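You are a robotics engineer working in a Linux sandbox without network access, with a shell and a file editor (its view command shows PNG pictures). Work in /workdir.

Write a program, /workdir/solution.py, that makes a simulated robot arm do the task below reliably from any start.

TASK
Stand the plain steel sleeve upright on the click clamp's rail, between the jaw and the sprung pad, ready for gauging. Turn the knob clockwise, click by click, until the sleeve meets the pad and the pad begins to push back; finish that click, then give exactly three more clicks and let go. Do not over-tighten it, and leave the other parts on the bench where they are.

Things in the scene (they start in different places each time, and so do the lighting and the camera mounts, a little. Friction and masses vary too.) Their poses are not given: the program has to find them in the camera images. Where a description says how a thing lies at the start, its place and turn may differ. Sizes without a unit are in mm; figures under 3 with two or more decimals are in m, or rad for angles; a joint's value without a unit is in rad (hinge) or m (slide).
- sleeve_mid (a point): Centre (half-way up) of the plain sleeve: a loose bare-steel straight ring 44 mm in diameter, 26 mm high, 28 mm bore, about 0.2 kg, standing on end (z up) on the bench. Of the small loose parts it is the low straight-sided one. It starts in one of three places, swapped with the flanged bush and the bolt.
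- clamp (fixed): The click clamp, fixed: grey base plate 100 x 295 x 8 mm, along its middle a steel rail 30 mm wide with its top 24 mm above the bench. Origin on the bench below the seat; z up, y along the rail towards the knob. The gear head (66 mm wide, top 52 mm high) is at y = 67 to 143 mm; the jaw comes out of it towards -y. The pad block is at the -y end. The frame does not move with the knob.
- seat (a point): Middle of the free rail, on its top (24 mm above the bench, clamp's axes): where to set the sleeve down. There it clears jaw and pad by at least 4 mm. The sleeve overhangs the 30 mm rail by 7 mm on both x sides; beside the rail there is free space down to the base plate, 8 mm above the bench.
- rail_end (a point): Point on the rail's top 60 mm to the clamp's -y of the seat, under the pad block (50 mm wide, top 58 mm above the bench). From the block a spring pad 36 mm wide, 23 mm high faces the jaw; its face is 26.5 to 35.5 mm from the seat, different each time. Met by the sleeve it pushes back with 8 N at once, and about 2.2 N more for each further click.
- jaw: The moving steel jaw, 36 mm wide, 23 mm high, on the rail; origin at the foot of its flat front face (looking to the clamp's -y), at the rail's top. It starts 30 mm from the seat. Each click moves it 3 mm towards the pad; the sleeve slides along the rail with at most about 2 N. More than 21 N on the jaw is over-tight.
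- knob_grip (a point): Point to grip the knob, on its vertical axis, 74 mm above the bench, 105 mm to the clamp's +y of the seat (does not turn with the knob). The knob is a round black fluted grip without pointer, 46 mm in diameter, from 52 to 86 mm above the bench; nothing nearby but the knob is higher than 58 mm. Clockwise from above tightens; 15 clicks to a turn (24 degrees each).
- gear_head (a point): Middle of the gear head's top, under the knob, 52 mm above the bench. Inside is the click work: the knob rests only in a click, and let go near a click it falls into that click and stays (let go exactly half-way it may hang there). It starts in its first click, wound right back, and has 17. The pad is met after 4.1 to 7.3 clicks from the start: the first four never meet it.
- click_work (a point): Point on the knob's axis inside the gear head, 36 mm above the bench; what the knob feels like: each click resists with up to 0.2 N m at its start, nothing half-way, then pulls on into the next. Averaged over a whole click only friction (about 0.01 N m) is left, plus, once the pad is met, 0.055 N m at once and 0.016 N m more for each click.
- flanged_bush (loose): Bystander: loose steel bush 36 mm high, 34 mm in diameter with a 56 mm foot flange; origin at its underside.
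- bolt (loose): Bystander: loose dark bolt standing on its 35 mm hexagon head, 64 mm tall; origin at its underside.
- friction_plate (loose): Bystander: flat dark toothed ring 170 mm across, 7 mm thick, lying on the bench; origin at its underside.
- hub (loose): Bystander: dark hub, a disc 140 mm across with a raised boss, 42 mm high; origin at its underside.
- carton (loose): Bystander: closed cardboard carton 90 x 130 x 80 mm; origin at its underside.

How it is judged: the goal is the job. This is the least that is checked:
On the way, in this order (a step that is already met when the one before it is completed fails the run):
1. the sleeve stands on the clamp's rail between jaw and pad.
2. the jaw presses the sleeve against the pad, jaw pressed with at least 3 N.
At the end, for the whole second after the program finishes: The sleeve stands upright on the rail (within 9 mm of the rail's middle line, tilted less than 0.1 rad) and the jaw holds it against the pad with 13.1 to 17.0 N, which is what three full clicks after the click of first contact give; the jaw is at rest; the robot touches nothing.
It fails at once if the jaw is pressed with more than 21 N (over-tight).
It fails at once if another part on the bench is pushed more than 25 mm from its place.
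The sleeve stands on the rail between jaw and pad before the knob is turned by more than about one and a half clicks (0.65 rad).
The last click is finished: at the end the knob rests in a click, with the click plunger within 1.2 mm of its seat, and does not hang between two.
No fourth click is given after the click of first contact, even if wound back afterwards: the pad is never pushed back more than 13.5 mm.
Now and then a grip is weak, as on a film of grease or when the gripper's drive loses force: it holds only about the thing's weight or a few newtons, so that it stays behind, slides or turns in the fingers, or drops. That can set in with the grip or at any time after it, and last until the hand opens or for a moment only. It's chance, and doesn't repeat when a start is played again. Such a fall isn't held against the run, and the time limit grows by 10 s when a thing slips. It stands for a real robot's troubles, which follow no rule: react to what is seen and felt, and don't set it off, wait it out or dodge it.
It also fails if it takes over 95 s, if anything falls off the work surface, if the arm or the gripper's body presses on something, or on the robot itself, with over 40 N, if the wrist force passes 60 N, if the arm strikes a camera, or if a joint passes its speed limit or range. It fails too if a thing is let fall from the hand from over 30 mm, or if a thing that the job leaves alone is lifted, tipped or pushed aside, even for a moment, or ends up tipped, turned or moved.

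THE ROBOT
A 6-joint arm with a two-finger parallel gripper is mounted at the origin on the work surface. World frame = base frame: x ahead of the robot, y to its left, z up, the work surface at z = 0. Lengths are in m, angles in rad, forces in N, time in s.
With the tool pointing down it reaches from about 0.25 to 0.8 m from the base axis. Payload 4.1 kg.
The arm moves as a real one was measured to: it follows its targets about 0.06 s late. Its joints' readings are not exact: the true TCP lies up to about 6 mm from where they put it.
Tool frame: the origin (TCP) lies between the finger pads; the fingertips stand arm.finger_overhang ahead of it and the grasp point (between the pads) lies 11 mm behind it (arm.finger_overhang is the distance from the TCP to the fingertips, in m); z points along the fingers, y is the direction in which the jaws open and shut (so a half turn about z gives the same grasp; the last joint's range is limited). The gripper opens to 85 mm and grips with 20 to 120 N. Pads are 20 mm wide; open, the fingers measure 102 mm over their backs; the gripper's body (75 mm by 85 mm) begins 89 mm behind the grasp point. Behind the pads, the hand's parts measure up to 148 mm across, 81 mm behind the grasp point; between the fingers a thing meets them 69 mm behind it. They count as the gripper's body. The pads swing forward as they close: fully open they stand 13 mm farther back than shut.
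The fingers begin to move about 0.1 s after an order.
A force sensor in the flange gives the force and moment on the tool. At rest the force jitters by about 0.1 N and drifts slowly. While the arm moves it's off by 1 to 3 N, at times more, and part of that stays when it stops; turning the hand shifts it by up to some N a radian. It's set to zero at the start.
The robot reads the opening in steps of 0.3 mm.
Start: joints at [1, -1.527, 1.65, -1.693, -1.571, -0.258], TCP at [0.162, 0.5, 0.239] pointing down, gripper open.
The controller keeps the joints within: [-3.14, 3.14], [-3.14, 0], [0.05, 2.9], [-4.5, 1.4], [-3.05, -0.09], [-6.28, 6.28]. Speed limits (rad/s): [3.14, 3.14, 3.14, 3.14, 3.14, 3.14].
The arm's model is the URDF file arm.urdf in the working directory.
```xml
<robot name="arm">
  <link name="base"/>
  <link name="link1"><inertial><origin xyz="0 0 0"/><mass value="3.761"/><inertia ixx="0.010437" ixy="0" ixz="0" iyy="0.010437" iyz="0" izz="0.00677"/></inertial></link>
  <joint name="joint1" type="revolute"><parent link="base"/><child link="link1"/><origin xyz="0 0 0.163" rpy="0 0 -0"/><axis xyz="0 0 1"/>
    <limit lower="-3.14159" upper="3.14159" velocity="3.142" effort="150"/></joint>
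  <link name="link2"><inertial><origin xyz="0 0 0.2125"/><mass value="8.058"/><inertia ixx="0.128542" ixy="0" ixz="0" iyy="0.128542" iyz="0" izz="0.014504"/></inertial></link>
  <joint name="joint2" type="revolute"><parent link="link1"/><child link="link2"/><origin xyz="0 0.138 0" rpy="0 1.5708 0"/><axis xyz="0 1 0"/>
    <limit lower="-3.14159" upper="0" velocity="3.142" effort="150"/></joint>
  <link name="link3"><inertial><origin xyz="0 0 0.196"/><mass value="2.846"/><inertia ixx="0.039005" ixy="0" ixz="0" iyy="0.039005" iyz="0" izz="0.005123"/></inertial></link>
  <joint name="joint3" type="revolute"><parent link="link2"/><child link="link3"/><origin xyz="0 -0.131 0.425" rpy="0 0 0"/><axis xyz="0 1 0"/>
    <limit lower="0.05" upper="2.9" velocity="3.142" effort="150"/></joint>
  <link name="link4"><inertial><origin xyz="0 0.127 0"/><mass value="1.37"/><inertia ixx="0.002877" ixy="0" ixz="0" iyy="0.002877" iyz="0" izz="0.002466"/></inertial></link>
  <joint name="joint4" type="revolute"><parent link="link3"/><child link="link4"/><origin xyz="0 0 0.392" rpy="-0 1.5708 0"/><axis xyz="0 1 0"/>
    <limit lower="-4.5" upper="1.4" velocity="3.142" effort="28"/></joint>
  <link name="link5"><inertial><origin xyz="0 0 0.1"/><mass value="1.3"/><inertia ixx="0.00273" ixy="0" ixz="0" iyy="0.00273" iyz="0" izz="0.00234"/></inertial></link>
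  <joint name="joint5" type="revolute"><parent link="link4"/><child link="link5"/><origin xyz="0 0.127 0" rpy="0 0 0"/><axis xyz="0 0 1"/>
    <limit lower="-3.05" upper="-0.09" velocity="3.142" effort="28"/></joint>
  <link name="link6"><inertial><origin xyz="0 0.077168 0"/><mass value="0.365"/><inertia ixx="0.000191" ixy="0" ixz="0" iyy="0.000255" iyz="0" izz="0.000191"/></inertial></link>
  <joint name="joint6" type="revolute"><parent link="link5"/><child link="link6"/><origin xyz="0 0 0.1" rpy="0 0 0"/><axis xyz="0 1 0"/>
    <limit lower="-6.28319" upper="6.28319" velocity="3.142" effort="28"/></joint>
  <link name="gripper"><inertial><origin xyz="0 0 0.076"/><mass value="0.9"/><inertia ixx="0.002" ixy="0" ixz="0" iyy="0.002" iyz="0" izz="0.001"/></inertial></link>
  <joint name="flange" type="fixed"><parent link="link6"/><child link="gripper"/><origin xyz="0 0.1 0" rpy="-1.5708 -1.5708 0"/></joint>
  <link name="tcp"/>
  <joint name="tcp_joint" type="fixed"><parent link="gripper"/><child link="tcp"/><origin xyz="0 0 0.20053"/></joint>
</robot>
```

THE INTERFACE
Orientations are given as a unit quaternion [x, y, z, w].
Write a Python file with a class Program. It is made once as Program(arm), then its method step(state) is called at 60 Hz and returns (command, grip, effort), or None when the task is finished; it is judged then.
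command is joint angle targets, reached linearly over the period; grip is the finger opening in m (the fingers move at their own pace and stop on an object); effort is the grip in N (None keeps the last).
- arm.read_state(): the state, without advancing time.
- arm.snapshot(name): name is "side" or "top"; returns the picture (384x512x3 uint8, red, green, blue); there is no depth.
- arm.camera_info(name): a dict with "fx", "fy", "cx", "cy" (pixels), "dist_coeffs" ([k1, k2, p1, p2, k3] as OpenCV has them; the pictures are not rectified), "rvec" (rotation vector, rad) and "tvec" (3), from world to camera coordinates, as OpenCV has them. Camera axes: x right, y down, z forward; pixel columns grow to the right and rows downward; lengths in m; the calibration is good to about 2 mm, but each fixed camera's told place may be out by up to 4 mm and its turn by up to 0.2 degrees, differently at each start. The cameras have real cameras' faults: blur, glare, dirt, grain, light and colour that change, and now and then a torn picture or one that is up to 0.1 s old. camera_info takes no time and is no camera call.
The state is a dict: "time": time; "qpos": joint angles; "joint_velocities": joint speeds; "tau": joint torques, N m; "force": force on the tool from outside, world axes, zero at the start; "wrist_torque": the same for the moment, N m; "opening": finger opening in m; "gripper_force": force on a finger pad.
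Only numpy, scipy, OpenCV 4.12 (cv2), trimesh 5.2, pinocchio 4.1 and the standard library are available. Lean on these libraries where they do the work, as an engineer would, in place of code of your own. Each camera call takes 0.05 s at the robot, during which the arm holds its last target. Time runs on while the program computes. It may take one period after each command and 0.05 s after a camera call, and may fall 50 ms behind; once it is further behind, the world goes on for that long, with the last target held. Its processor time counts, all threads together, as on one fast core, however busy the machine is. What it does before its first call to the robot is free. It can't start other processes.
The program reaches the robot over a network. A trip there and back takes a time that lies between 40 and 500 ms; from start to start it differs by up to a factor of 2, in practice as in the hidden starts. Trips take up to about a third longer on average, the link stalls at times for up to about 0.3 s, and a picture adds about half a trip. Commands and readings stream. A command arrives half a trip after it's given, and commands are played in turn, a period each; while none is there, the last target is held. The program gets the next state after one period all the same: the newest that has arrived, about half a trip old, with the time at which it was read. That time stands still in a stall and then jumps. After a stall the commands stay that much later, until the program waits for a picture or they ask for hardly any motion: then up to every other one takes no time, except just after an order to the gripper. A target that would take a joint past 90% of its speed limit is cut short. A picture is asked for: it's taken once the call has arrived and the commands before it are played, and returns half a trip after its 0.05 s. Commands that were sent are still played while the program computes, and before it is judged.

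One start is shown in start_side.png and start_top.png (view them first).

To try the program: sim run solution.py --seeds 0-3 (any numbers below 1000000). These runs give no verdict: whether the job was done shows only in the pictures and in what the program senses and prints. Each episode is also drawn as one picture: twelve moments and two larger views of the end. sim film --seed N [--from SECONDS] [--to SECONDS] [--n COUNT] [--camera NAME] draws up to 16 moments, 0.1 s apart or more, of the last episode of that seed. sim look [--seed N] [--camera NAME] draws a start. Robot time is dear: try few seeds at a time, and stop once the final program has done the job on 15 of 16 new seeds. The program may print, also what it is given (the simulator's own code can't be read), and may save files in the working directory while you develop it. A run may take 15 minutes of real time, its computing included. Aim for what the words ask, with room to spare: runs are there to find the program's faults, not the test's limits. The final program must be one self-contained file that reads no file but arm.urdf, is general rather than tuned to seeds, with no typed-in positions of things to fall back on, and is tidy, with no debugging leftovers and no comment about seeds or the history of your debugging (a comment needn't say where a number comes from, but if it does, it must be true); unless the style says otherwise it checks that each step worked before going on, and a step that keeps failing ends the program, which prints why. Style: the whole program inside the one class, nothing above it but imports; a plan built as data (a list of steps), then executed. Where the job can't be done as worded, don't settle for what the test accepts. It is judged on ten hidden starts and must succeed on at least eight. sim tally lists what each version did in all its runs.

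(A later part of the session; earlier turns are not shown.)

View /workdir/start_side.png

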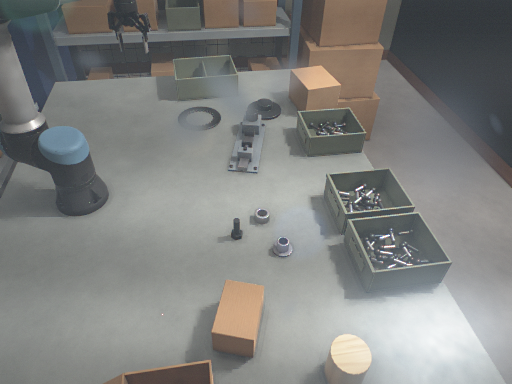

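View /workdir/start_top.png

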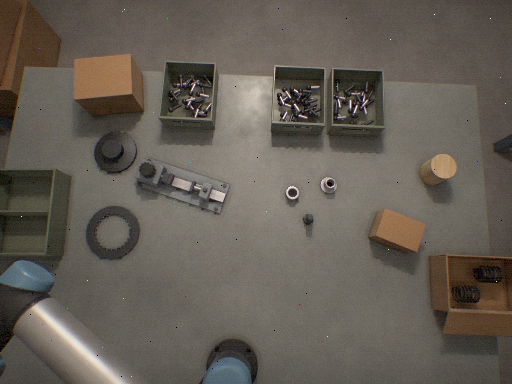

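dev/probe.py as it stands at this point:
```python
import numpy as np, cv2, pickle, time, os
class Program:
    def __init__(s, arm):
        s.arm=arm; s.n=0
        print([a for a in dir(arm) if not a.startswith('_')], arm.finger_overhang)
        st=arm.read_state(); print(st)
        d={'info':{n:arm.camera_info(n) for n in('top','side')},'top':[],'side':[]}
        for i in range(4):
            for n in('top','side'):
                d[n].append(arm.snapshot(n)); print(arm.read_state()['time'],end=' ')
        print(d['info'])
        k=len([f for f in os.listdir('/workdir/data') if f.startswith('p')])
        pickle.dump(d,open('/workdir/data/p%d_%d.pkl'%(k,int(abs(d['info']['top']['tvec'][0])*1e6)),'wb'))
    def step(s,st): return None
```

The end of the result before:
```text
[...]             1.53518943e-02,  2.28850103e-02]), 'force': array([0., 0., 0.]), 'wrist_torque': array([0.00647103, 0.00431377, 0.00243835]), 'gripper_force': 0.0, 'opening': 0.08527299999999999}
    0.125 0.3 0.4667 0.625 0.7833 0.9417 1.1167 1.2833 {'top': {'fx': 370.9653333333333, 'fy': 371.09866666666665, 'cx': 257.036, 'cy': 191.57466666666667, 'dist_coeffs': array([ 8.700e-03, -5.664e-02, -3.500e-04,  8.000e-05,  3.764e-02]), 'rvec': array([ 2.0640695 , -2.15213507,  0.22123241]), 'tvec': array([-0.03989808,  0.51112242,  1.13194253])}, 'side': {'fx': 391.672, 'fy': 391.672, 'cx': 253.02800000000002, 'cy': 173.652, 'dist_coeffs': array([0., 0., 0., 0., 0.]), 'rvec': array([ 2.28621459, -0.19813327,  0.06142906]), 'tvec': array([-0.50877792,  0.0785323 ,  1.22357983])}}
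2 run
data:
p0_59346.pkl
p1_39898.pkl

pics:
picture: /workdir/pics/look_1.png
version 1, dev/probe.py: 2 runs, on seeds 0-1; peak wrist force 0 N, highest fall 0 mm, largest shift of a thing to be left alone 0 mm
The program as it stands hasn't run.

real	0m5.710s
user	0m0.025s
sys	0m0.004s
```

```bash
cd /workdir; sed -i 's/print(d\[.info.\])/pass/; s/; print(st)//; /print(\[a/d' dev/probe.py; sim run dev/probe.py --seeds 2-11 | grep -v peaks; cat > dev/crop.py <<'E'
import pickle,glob,cv2,numpy as np
fs=sorted(glob.glob('data/p*.pkl'),key=lambda f:int(f.split('/p')[1].split('_')[0]))
T=[];S=[]
for f in fs:
    d=pickle.load(open(f,'rb'))
    T.append(d['top'][0][90:290,70:400]);S.append(d['side'][0][70:300,140:360])
    for n in('top','side'):
        i=d['info'][n];R=cv2.Rodrigues(i['rvec'])[0];print(n,(-R.T@i['tvec']).round(3),end=' ')
    print()
g=lambda L,c:np.vstack([np.hstack(L[i:i+c]) for i in range(0,len(L),c)])
cv2.imwrite('pics/T.png',cv2.resize(g(T,3),None,fx=1.6,fy=1.6,interpolation=cv2.INTER_CUBIC)[...,::-1])
cv2.imwrite('pics/S.png',cv2.resize(g(S,4),None,fx=1.8,fy=1.8,interpolation=cv2.INTER_CUBIC)[...,::-1])
E
python3 dev/crop.py
```

View /workdir/pics/T.png

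View /workdir/pics/S.png

```text
seed 2: ran (2.26 s)
  printed:
    0.0917 0.2167 0.3333 0.45 0.575 0.6917 0.8167 0.9417 
seed 3: ran (2.63 s)
  printed:
    0.125 0.2917 0.45 0.625 0.775 0.9417 1.1167 1.2833 
seed 4: ran (2.33 s)
  printed:
    0.1 0.2333 0.3583 0.4917 0.6167 0.7417 0.875 1.0083 
seed 5: ran (2.47 s)
  printed:
    0.1083 0.2583 0.4 0.55 0.6917 0.8417 0.9833 1.1333 
seed 6: ran (2.24 s)
  printed:
    0.0917 0.2083 0.3333 0.45 0.5667 0.6917 0.8083 0.925 
seed 7: ran (2.48 s)
  printed:
    0.1167 0.2583 0.4083 0.55 0.7 0.8417 0.9917 1.1417 
seed 8: ran (2.29 s)
  printed:
    0.1 0.225 0.35 0.4667 0.5917 0.7167 0.8417 0.9667 
seed 9: ran (2.67 s)
  printed:
    0.1333 0.2833 0.45 0.6167 0.8167 1.0 1.1667 1.3333 
seed 10: ran (2.41 s)
  printed:
    0.1 0.2333 0.3583 0.4833 0.6167 0.75 0.875 1.0833 
seed 11: ran (2.33 s)
  printed:
    0.1 0.2333 0.3667 0.4917 0.6167 0.7417 0.875 1.0083 
10 run
top [ 0.276 -0.069  1.19 ] side [ 0.379 -0.954  0.843] 
top [ 0.26  -0.059  1.214] side [ 0.378 -0.939  0.858] 
top [ 0.284 -0.058  1.217] side [ 0.359 -0.932  0.843] 
top [ 0.269 -0.042  1.218] side [ 0.375 -0.938  0.88 ] 
top [ 0.262 -0.071  1.216] side [ 0.394 -0.967  0.873] 
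top [ 0.27  -0.047  1.204] side [ 0.362 -0.942  0.861] 
top [ 0.298 -0.074  1.205] side [ 0.38  -0.954  0.855] 
top [ 0.29  -0.049  1.208] side [ 0.393 -0.951  0.881] 
top [ 0.259 -0.067  1.196] side [ 0.362 -0.959  0.862] 
top [ 0.269 -0.06   1.217] side [ 0.393 -0.938  0.866] 
top [ 0.296 -0.065  1.222] side [ 0.394 -0.936  0.879] 
top [ 0.268 -0.066  1.223] side [ 0.385 -0.956  0.883]
```

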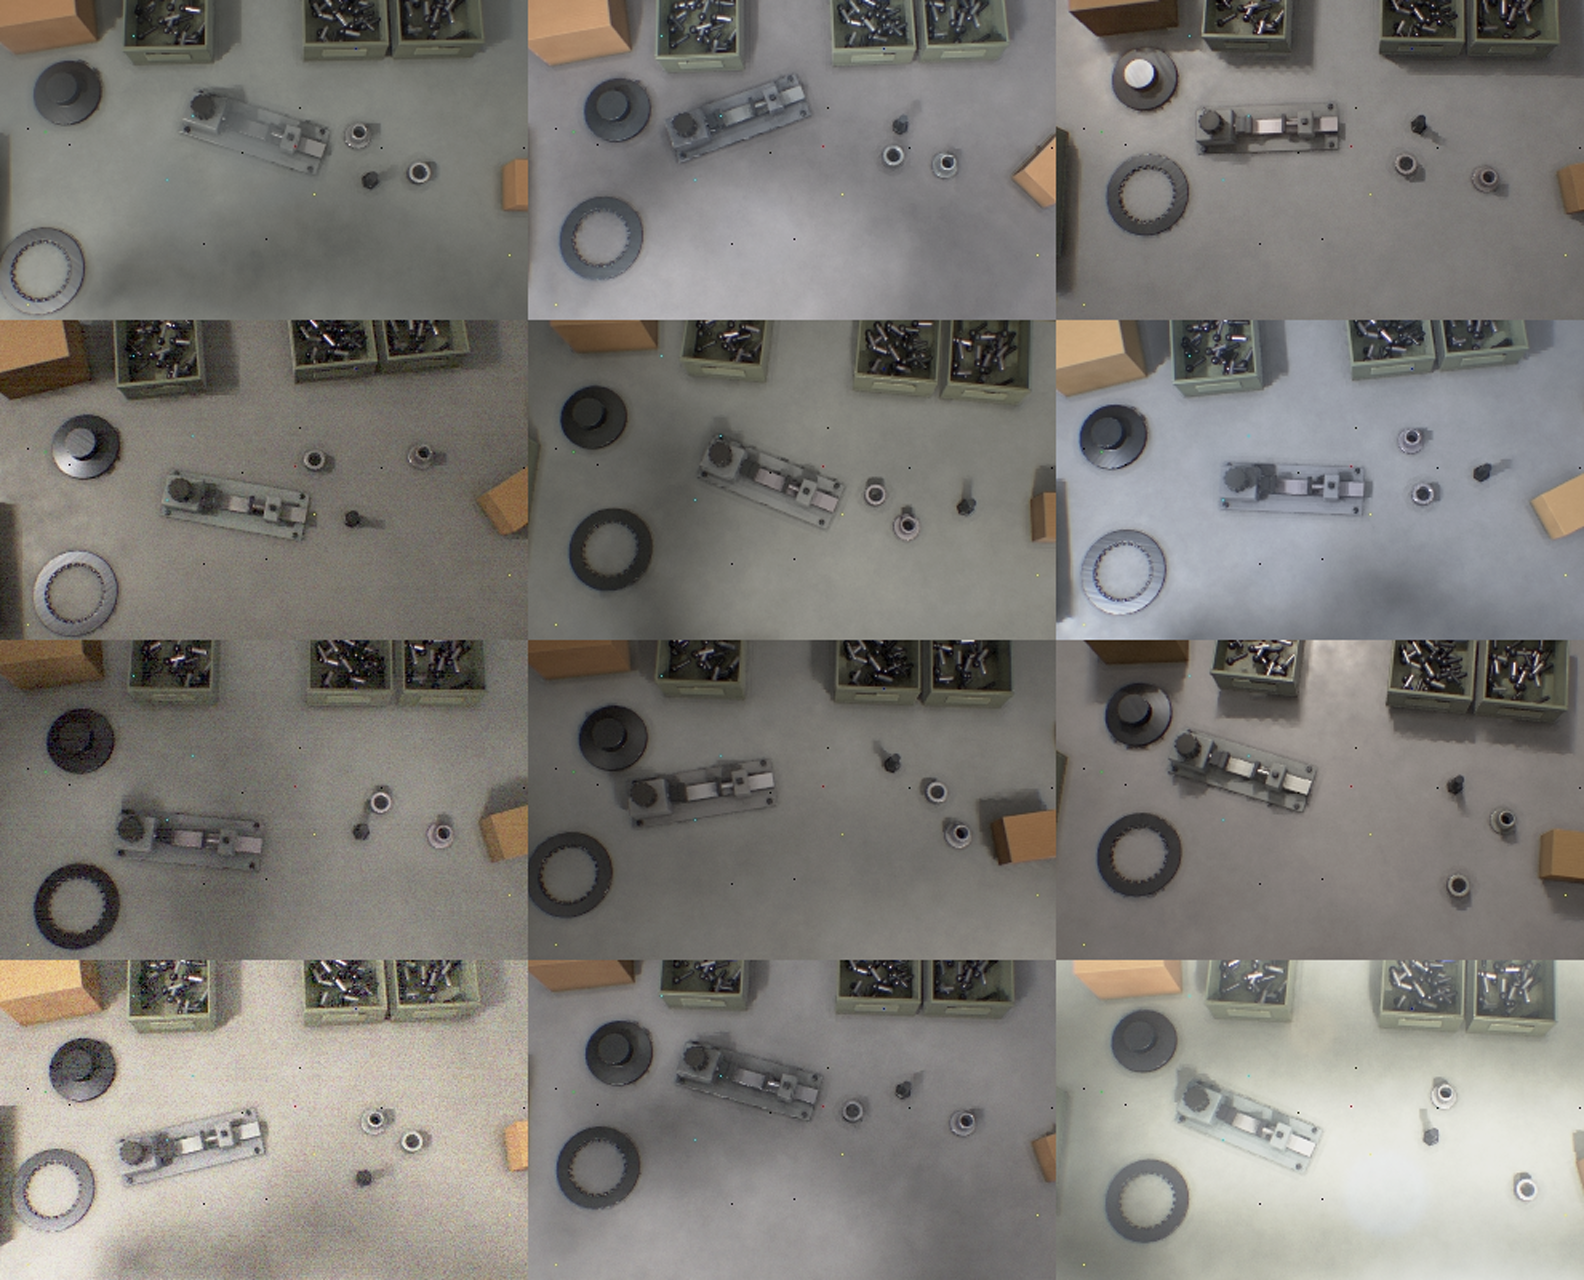

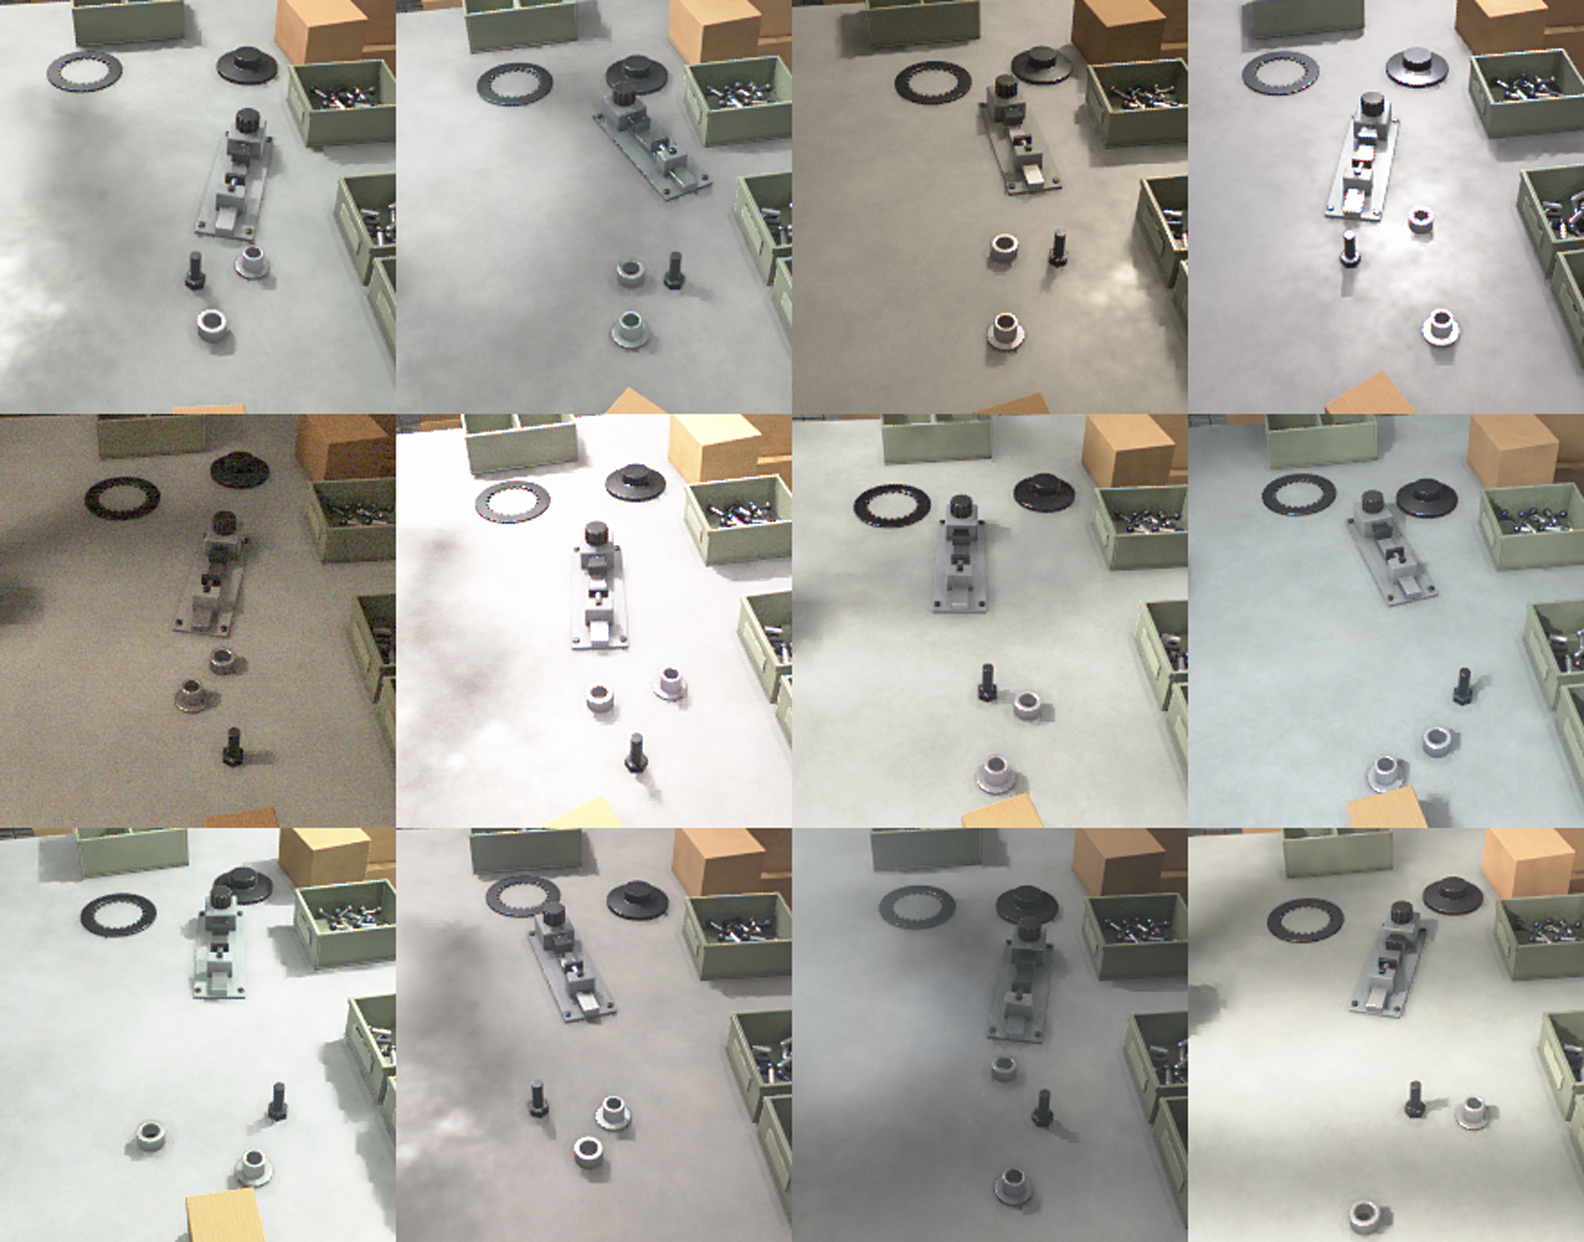

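```bash
cd /workdir; cat > dev/common.py <<'E'
import pickle,glob,cv2,numpy as np
fs=sorted(glob.glob('/workdir/data/p*.pkl'),key=lambda f:int(f.split('/p')[1].split('_')[0]))
D=[pickle.load(open(f,'rb')) for f in fs]
grid=lambda L,c:np.vstack([np.hstack((L[i:i+c]+[L[0]*0]*c)[:c]) for i in range(0,len(L),c)])
def proj(i,P):
    K=np.array([[i['fx'],0,i['cx']],[0,i['fy'],i['cy']],[0,0,1]])
    return cv2.projectPoints(np.asarray(P,float).reshape(-1,3),i['rvec'],i['tvec'],K,i['dist_coeffs'])[0].reshape(np.shape(P)[:-1]+(2,))
E
cat > dev/z.py <<'E'
from common import *
L=[]
for k,(x,y) in((2,(135,140)),(8,(128,125)),(5,(155,165)),(9,(125,175))):
    im=np.mean(D[k]['top'],0)[y:y+70,x:x+120] 
    L.append(cv2.resize(np.clip((im-im.min())/np.ptp(im)*255,0,255).astype('u1'),None,fx=7,fy=7,interpolation=cv2.INTER_CUBIC))
cv2.imwrite('/workdir/pics/a.png',grid(L,2)[...,::-1])
L=[]
for k,(x,y) in((1,(240,105)),(6,(195,105)),(9,(195,105)),(11,(210,105))):
    im=np.mean(D[k]['side'],0)[y:y+85,x:x+85] 
    L.append(cv2.resize(np.clip((im-im.min())/np.ptp(im)*255,0,255).astype('u1'),None,fx=7,fy=7,interpolation=cv2.INTER_CUBIC))
cv2.imwrite('/workdir/pics/b.png',grid(L,2)[...,::-1])
for d in D:
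    print([[round(float(np.abs(a.astype(float)-np.median(d[n],0)).mean()),1) for a in d[n]] for n in('top','side')])
E
python3 dev/z.py
```

View /workdir/pics/a.png

View /workdir/pics/b.png

```text
[[0.6, 0.6, 0.6, 0.6], [0.6, 0.6, 0.6, 0.6]]
[[0.6, 0.6, 0.6, 0.6], [1.4, 2.5, 2.4, 1.4]]
[[1.0, 1.0, 1.0, 1.0], [1.1, 1.1, 1.2, 1.1]]
[[3.2, 3.3, 3.3, 3.2], [0.6, 0.6, 0.6, 0.6]]
[[3.0, 1.7, 1.7, 3.0], [4.9, 4.5, 4.8, 4.6]]
[[0.5, 0.5, 0.5, 0.5], [1.9, 1.9, 1.9, 1.8]]
[[4.1, 3.7, 3.7, 4.1], [5.1, 2.4, 2.3, 5.2]]
[[2.5, 1.4, 1.4, 2.5], [0.9, 0.9, 0.9, 0.9]]
[[0.6, 0.6, 0.8, 0.6], [1.1, 3.3, 1.8, 1.3]]
[[6.0, 6.1, 6.0, 6.1], [1.2, 0.7, 0.8, 1.2]]
[[1.1, 1.1, 1.1, 1.1], [5.6, 1.4, 4.0, 1.3]]
[[15.3, 8.1, 8.4, 14.7], [16.7, 4.0, 12.4, 3.7]]
```

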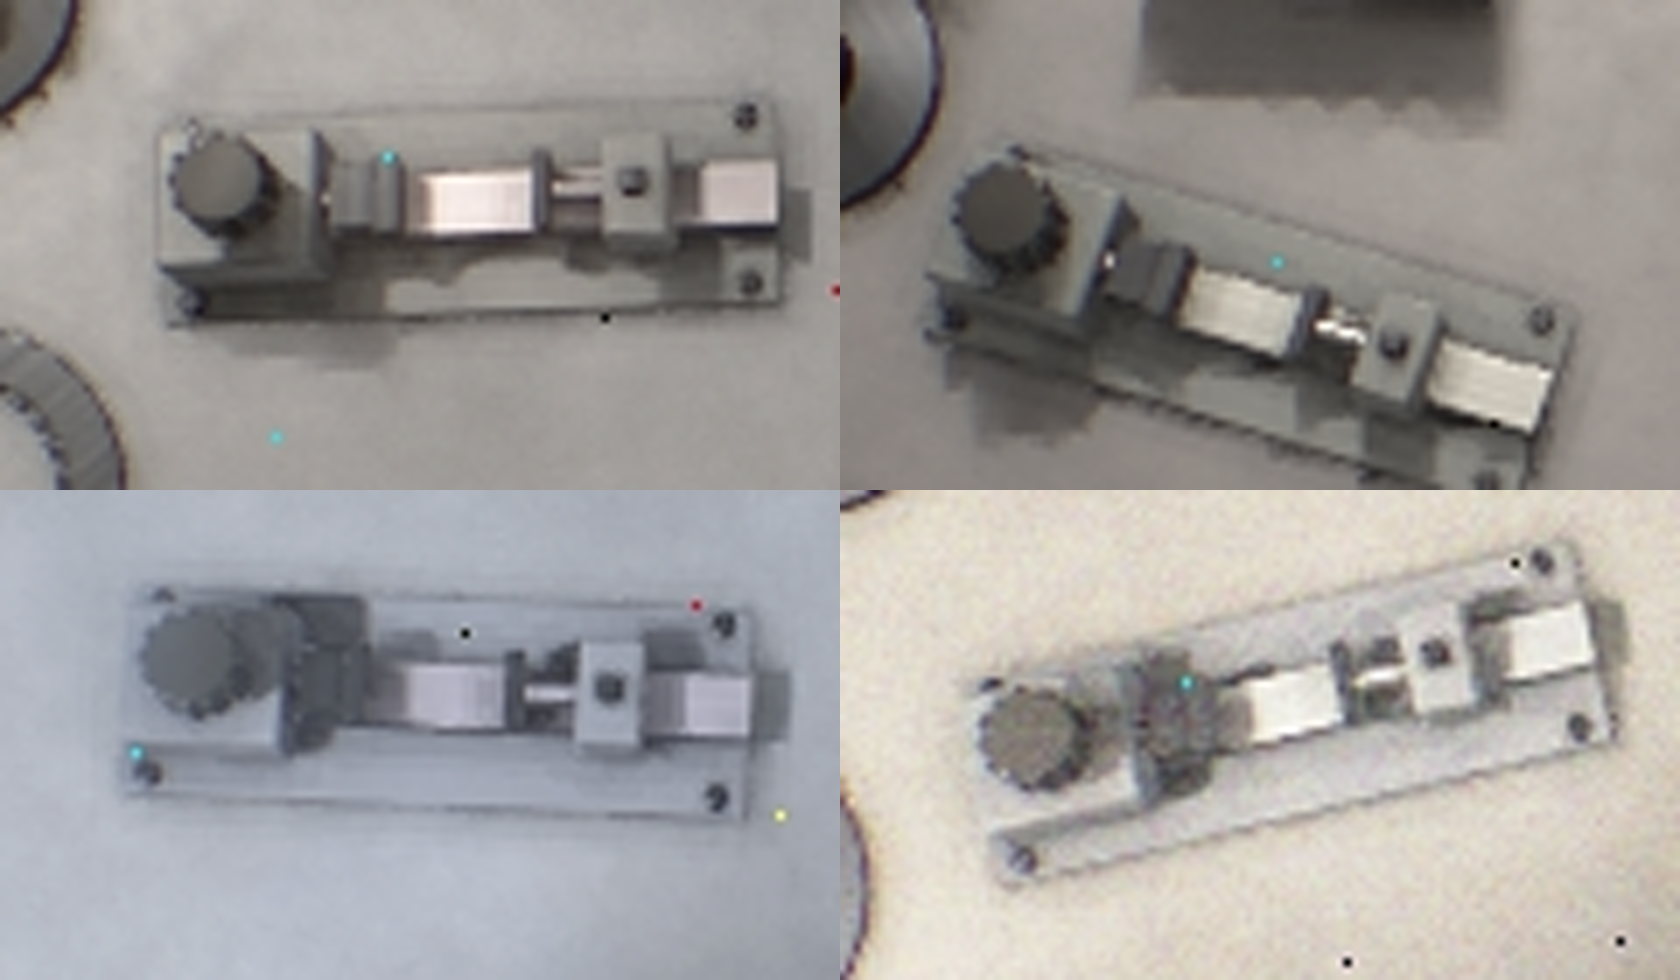

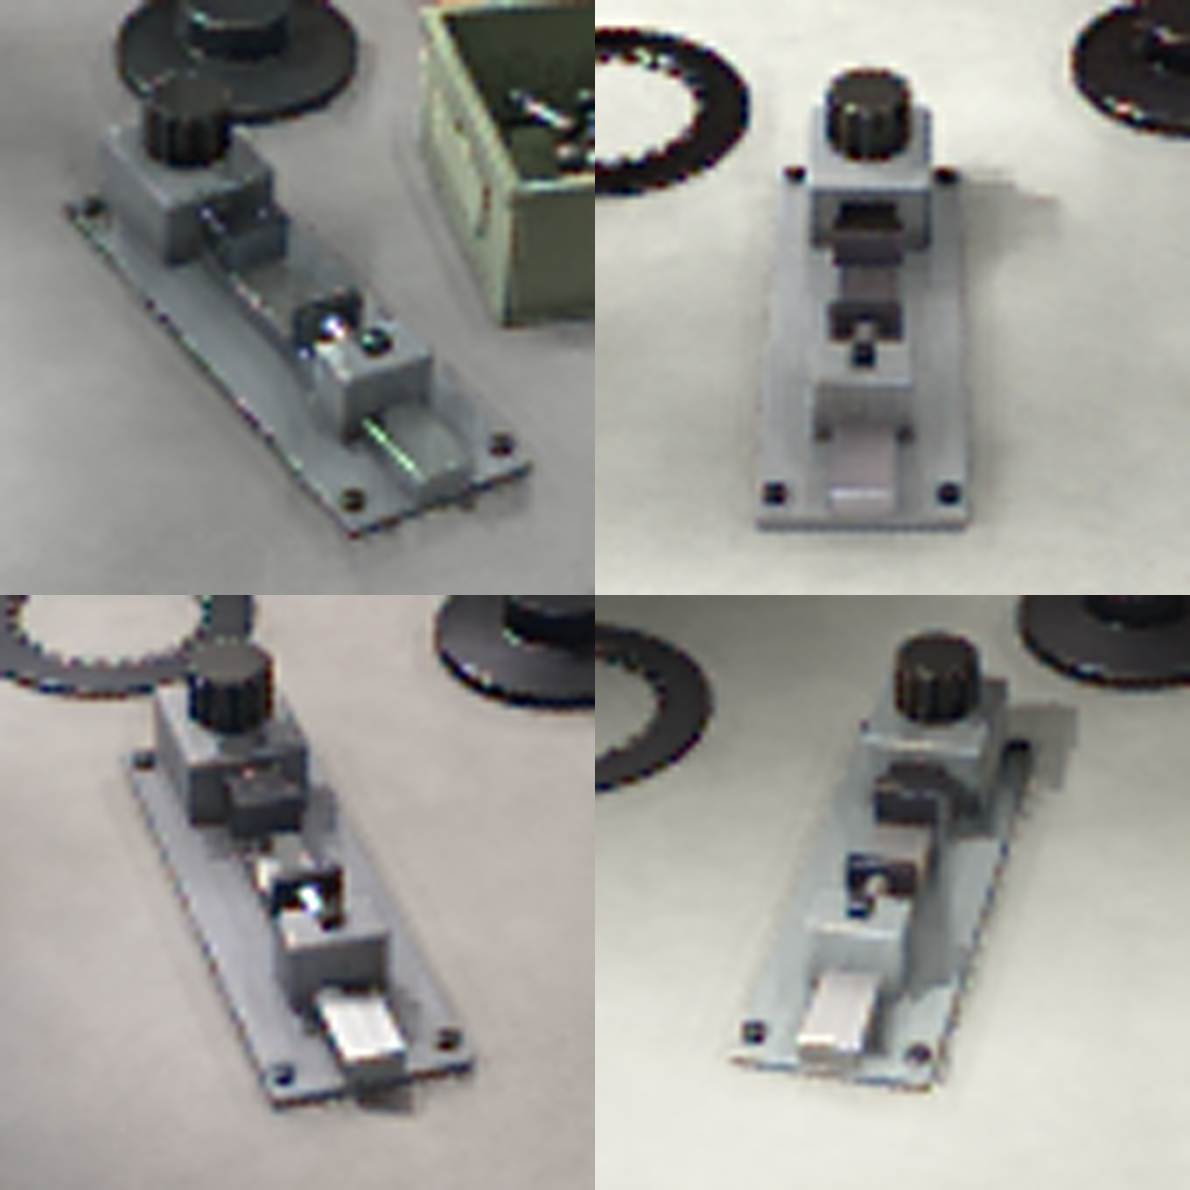

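```bash
cd /workdir; cat > dev/vis.py <<'E'
import numpy as np, cv2
from scipy import ndimage, optimize
class V:
    # Solids in mm: ("box", half width, y0, y1, z0, z1) or ("cyl", x, y, radius, bore radius, z0, z1).
    SHAPES = {
        "clamp": [("box", 50, -150, 145, 0, 8), ("box", 15, -150, 67, 8, 24),
                  ("box", 33, 67, 143, 8, 52), ("cyl", 0, 105, 23, 0, 52, 86),
                  ("box", 18, 30, 58, 24, 47), ("box", 25, -95, -65, 8, 58)]
                 + [("cyl", x, y, 6, 0, 8, 13) for x in (-39, 39) for y in (-136, 131)],
        "sleeve": [("cyl", 0, 0, 22, 14, 0, 26)],
        "bush": [("cyl", 0, 0, 28, 0, 0, 6), ("cyl", 0, 0, 17, 12, 6, 36)],
        "bolt": [("cyl", 0, 0, 17, 0, 0, 13), ("cyl", 0, 0, 10, 0, 13, 64)],
    }
    ZOOM = 2
    def make_view(self, info, frames):
        grey = np.array([cv2.cvtColor(f, cv2.COLOR_RGB2GRAY) for f in frames], np.float32)
        grey *= grey.mean() / grey.mean(axis=(1, 2), keepdims=True)
        grey = np.sort(grey, axis=0)[1:-1].mean(axis=0)
        K = np.array([[info["fx"], 0, info["cx"]], [0, info["fy"], info["cy"]], [0, 0, 1]])
        zoomed = np.diag([self.ZOOM, self.ZOOM, 1.0]) @ K
        size = (grey.shape[1] * self.ZOOM, grey.shape[0] * self.ZOOM)
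        maps = cv2.initUndistortRectifyMap(K, np.asarray(info["dist_coeffs"]), None, zoomed, size, cv2.CV_32FC1)
        image = np.log(np.maximum(cv2.remap(grey, *maps, cv2.INTER_CUBIC, borderMode=cv2.BORDER_REPLICATE), 0) + 20)
        R, t = cv2.Rodrigues(np.asarray(info["rvec"], float))[0], np.asarray(info["tvec"], float)
        view = {"P": (zoomed @ np.c_[R, t]).astype(np.float32), "eye": -R.T @ t, "image": image}
        for key, sigma in (("fine", 1.2), ("coarse", 2.4)):
            smooth = cv2.GaussianBlur(image, (0, 0), sigma)
            g = np.dstack([cv2.Sobel(smooth, cv2.CV_32F, 1, 0), cv2.Sobel(smooth, cv2.CV_32F, 0, 1)])
            power = (g ** 2).sum(axis=2)
            floor = cv2.GaussianBlur(power, (0, 0), 8) + 9 * np.median(power[::4, ::4])
            view[key] = g / np.sqrt(power * 0.25 + floor)[..., None]
        return view
    @staticmethod
    def project(view, points):
        h = points @ view["P"][:, :3].T + view["P"][:, 3]
        return (h[..., :2] / h[..., 2:]).astype(np.float32)
    @staticmethod
    def rot(yaw):
        c, s = np.cos(yaw), np.sin(yaw)
        return np.array([[c, -s, 0], [s, c, 0], [0, 0, 1]])
    def outline(self, view, shape, pose):
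        """Points and tangents of the edges of a shape that the camera sees, in the shape's frame."""
        eye = (view["eye"] - [pose[0], pose[1], 0]) @ self.rot(pose[2]) * 1000
        points, tangents = [], []
        def line(a, b):
            a, b = np.array(a, float), np.array(b, float)
            length = np.linalg.norm(b - a); n = max(1, int(length / 6))
            points.append(a + np.outer((np.arange(n) + 0.5) / n, b - a)); tangents.append(np.tile((b - a) / length, (n, 1)))
        solids = self.SHAPES[shape]
        for kind, *s in solids:
            if kind == "box":
                w, y0, y1, z0, z1 = s
                corners = [(-w, y0), (w, y0), (w, y1), (-w, y1)]
                for a, b in zip(corners, corners[1:] + corners[:1]):
                    line((*a, z1), (*b, z1)); line((*a, z0), (*b, z0)); line((*a, z0), (*a, z1))
            else:
                x, y, r, bore, z0, z1 = s
                facing = np.arctan2(eye[1] - y, eye[0] - x)
                for radius, z, span in ((r, z1, np.pi), (bore, z1, np.pi), (r, z0, np.pi / 2)):
                    if radius:
                        n = max(4, int(radius * span / 2))
                        a = facing + span * ((np.arange(n) + 0.5) * 2 / n - 1)
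                        points.append(np.c_[x + radius * np.cos(a), y + radius * np.sin(a), np.full(n, z)])
                        tangents.append(np.c_[-np.sin(a), np.cos(a), np.zeros(n)])
                for a in (facing - np.pi / 2, facing + np.pi / 2):
                    side = (x + r * np.cos(a), y + r * np.sin(a))
                    line((*side, z0), (*side, z1))
        points, tangents = np.vstack(points), np.vstack(tangents)
        ray = eye / np.linalg.norm(eye)
        X, Y, Z = np.moveaxis(points[:, None] + np.arange(1.5, 110, 3)[:, None] * ray, 2, 0)
        hidden = np.zeros(len(points), bool)
        for kind, *s in solids:
            if kind == "box":
                inside = (np.abs(X) < s[0] - 0.1) & (Y > s[1] + 0.1) & (Y < s[2] - 0.1)
            else:
                inside = np.hypot(X - s[0], Y - s[1]) < s[2] - 0.1
            hidden |= (inside & (Z > s[-2]) & (Z < s[-1])).any(axis=1)
        return points[~hidden] / 1000, tangents[~hidden]
    def edge_score(self, view, outline, pose, shifts, level):
        """How well picture edges run along the outline, for each shift (m) of the pose."""
        R = self.rot(pose[2])
        points = outline[0] @ R.T + [pose[0], pose[1], 0]
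        along = self.project(view, points + outline[1] @ R.T * 0.002) - self.project(view, points)
        along /= np.linalg.norm(along, axis=1, keepdims=True) + 1e-9
        shifts = np.c_[shifts, np.zeros(len(shifts))].astype(np.float32)
        pixels = self.project(view, points.astype(np.float32) + shifts[:, None])
        g = cv2.remap(view[level], pixels, None, cv2.INTER_LINEAR)
        across = np.abs(g[..., 0] * along[:, 1] - g[..., 1] * along[:, 0])
        return (across - np.abs(g[..., 0] * along[:, 0] + g[..., 1] * along[:, 1])).mean(axis=1)
    @staticmethod
    def square(reach, pitch):
        ticks = np.arange(-reach, reach + pitch / 2, pitch)
        return np.stack(np.meshgrid(ticks, ticks), axis=-1).reshape(-1, 2)
    def dark_spots(self, view, height, radius, count):
        """Places in reach of the arm where the picture shows a dark disc at the given height."""
        pitch = 0.002
        xs, ys = np.arange(0.15, 0.85, pitch), np.arange(-0.7, 0.7, pitch)
        X, Y = np.meshgrid(xs, ys)
        pixels = self.project(view, np.dstack([X, Y, np.full_like(X, height)]))
        flat = cv2.remap(view["image"], pixels, None, cv2.INTER_LINEAR, borderMode=cv2.BORDER_REPLICATE)
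        r = radius / pitch
        smooth = cv2.GaussianBlur(flat, (0, 0), r * 0.6)
        xx, yy, xy = (cv2.Sobel(smooth, cv2.CV_32F, *d) for d in ((2, 0), (0, 2), (1, 1)))
        spot = xx + yy - np.hypot(xx - yy, 2 * xy)
        peaks = (spot == ndimage.maximum_filter(spot, int(2 * r))) & (np.abs(np.hypot(X, Y) - 0.525) < 0.3)
        order = np.argsort(-spot[peaks])[:count]
        return np.c_[X[peaks], Y[peaks]][order]
    def fit(self, view, shape, pose, reach):
        """Best pose near the given one in one picture, and its score."""
        pose = np.array(pose, float)
        outline = self.outline(view, shape, pose)
        for pitch, turn in ((0.0015, 0.015), (0.0004, 0.003)):
            shifts = self.square(reach, pitch)
            yaws = pose[2] + turn * (np.arange(-4, 5) if shape == "clamp" else np.zeros(1))
            scores = np.array([self.edge_score(view, outline, (*pose[:2], yaw), shifts, "fine") for yaw in yaws])
            i, j = np.unravel_index(scores.argmax(), scores.shape)
            pose, reach = np.r_[pose[:2] + shifts[j], yaws[i]], 0.0016
        return pose, scores.max()
    def find_clamp(self, views):
        top = views["top"]; found = []
        shifts = self.square(0.004, 0.004)
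        knobs = self.dark_spots(top, 0.08, 0.023, 30)
        for yaw in np.arange(0, 2 * np.pi, 0.04):
            back = self.rot(yaw)[:2, 1] * 0.105
            if round(yaw / 0.04) % 10 == 0:
                outline = tuple(a[::2] for a in self.outline(top, "clamp", (0.5, 0, yaw + 0.2)))
            places = (knobs[:, None] + shifts - back).reshape(-1, 2)
            scores = self.edge_score(top, outline, (0.5, 0, yaw), places - [0.5, 0], "coarse")
            found.append((scores.max(), *places[scores.argmax()], yaw))
        found.sort(reverse=True)
        best = max((self.fit(top, "clamp", f[1:], 0.006) for f in found[:3]), key=lambda f: f[1])
        side = self.fit(views["side"], "clamp", best[0], 0.015)
        return best, side, found
E
cat > dev/t1.py <<'E'
from common import *; from vis import V; import time
v=V(); L=[];out=[]
def crop(view,shape,pose,w,h,z=2.5):
    o=v.outline(view,shape,pose); p=v.project(view,o[0]@v.rot(pose[2]).T+[pose[0],pose[1],0])
    c=((p.max(0)+p.min(0))/2).round(); im=cv2.getRectSubPix(np.exp(view['image']),(w+1,h+1),tuple(map(float,c)))
    im=cv2.resize(((im-im.min())/np.ptp(im)*255).astype('u1'),None,fx=z,fy=z,interpolation=cv2.INTER_CUBIC); im=cv2.cvtColor(im,cv2.COLOR_GRAY2BGR)
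    for q in (p-c+[w/2+.5,h/2+.5])*z-.5: cv2.circle(im,tuple(np.round(q).astype(int).tolist()),1,(0,0,255),-1)
    return im
if __name__=='__main__':
  S=[]
  for d in D:
    t=time.process_time(); views={n:v.make_view(d['info'][n],d[n]) for n in('top','side')}; t1=time.process_time()
    a,b,f=v.find_clamp(views)
    other=[x[0] for x in f if abs((x[3]-a[0][2]+np.pi)%(2*np.pi)-np.pi)>.3][0]
    print(a[0].round(4),round(a[1],2),((b[0]-a[0])*[1e3,1e3,57.3]).round(1),round(b[1],2),round(f[0][0],2),round(other,2),round(t1-t,2),round(time.process_time()-t1,2))
    L.append(crop(views['top'],'clamp',a[0],220,140)); S.append(crop(views['side'],'clamp',b[0],150,160)); out.append((a[0],b[0]))
  pickle.dump(out,open('/workdir/dev/poses.pkl','wb'))
  cv2.imwrite('/workdir/pics/a.png',grid(L[:12],3));cv2.imwrite('/workdir/pics/b.png',grid(S[:12],4))
E
OMP_NUM_THREADS=1 python3 dev/t1.py
```

View /workdir/pics/a.png

View /workdir/pics/b.png

```text
[0.5926 0.0202 5.947 ] 0.39 [-6.  -7.9  0.2] 0.44 0.36 0.31 0.21 0.82
[0.626  0.1244 0.312 ] 0.49 [ 4.5 -9.  -0.3] 0.47 0.37 0.22 0.19 0.82
[0.5691 0.1334 0.06  ] 0.34 [ 0.4  1.9 -0.2] 0.48 0.21 0.21 0.18 0.84
[0.4919 0.0597 5.998 ] 0.35 [1.5 9.  0.2] 0.49 0.25 0.25 0.18 0.83
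[0.5203 0.0669 5.978 ] 0.45 [-3.   0.   0.5] 0.38 0.4 0.24 0.18 0.84
[ 5.034e-01 -2.200e-03  6.129e+00] 0.24 [ 6.  16.6  0.7] 0.14 0.23 0.23 0.19 0.8
[0.4485 0.1529 6.191 ] 0.43 [6.  2.6 0.2] 0.48 0.43 0.18 0.18 0.82
[0.5342 0.1752 0.207 ] 0.46 [-4.9 -5.2 -1. ] 0.49 0.23 0.21 0.18 0.81
[0.5583 0.1897 6.082 ] 0.29 [5.3 9.4 0.3] 0.45 0.2 0.2 0.18 0.79
[0.4886 0.1596 0.183 ] 0.31 [-8.2  5.6  0.7] 0.49 0.28 0.23 0.17 0.82
[0.5867 0.0906 6.041 ] 0.41 [-4.1  9.4  0.2] 0.49 0.33 0.21 0.17 0.81
[0.5023 0.1723 5.954 ] 0.5 [6.  5.2 0.2] 0.46 0.4 0.21 0.18 0.82
```

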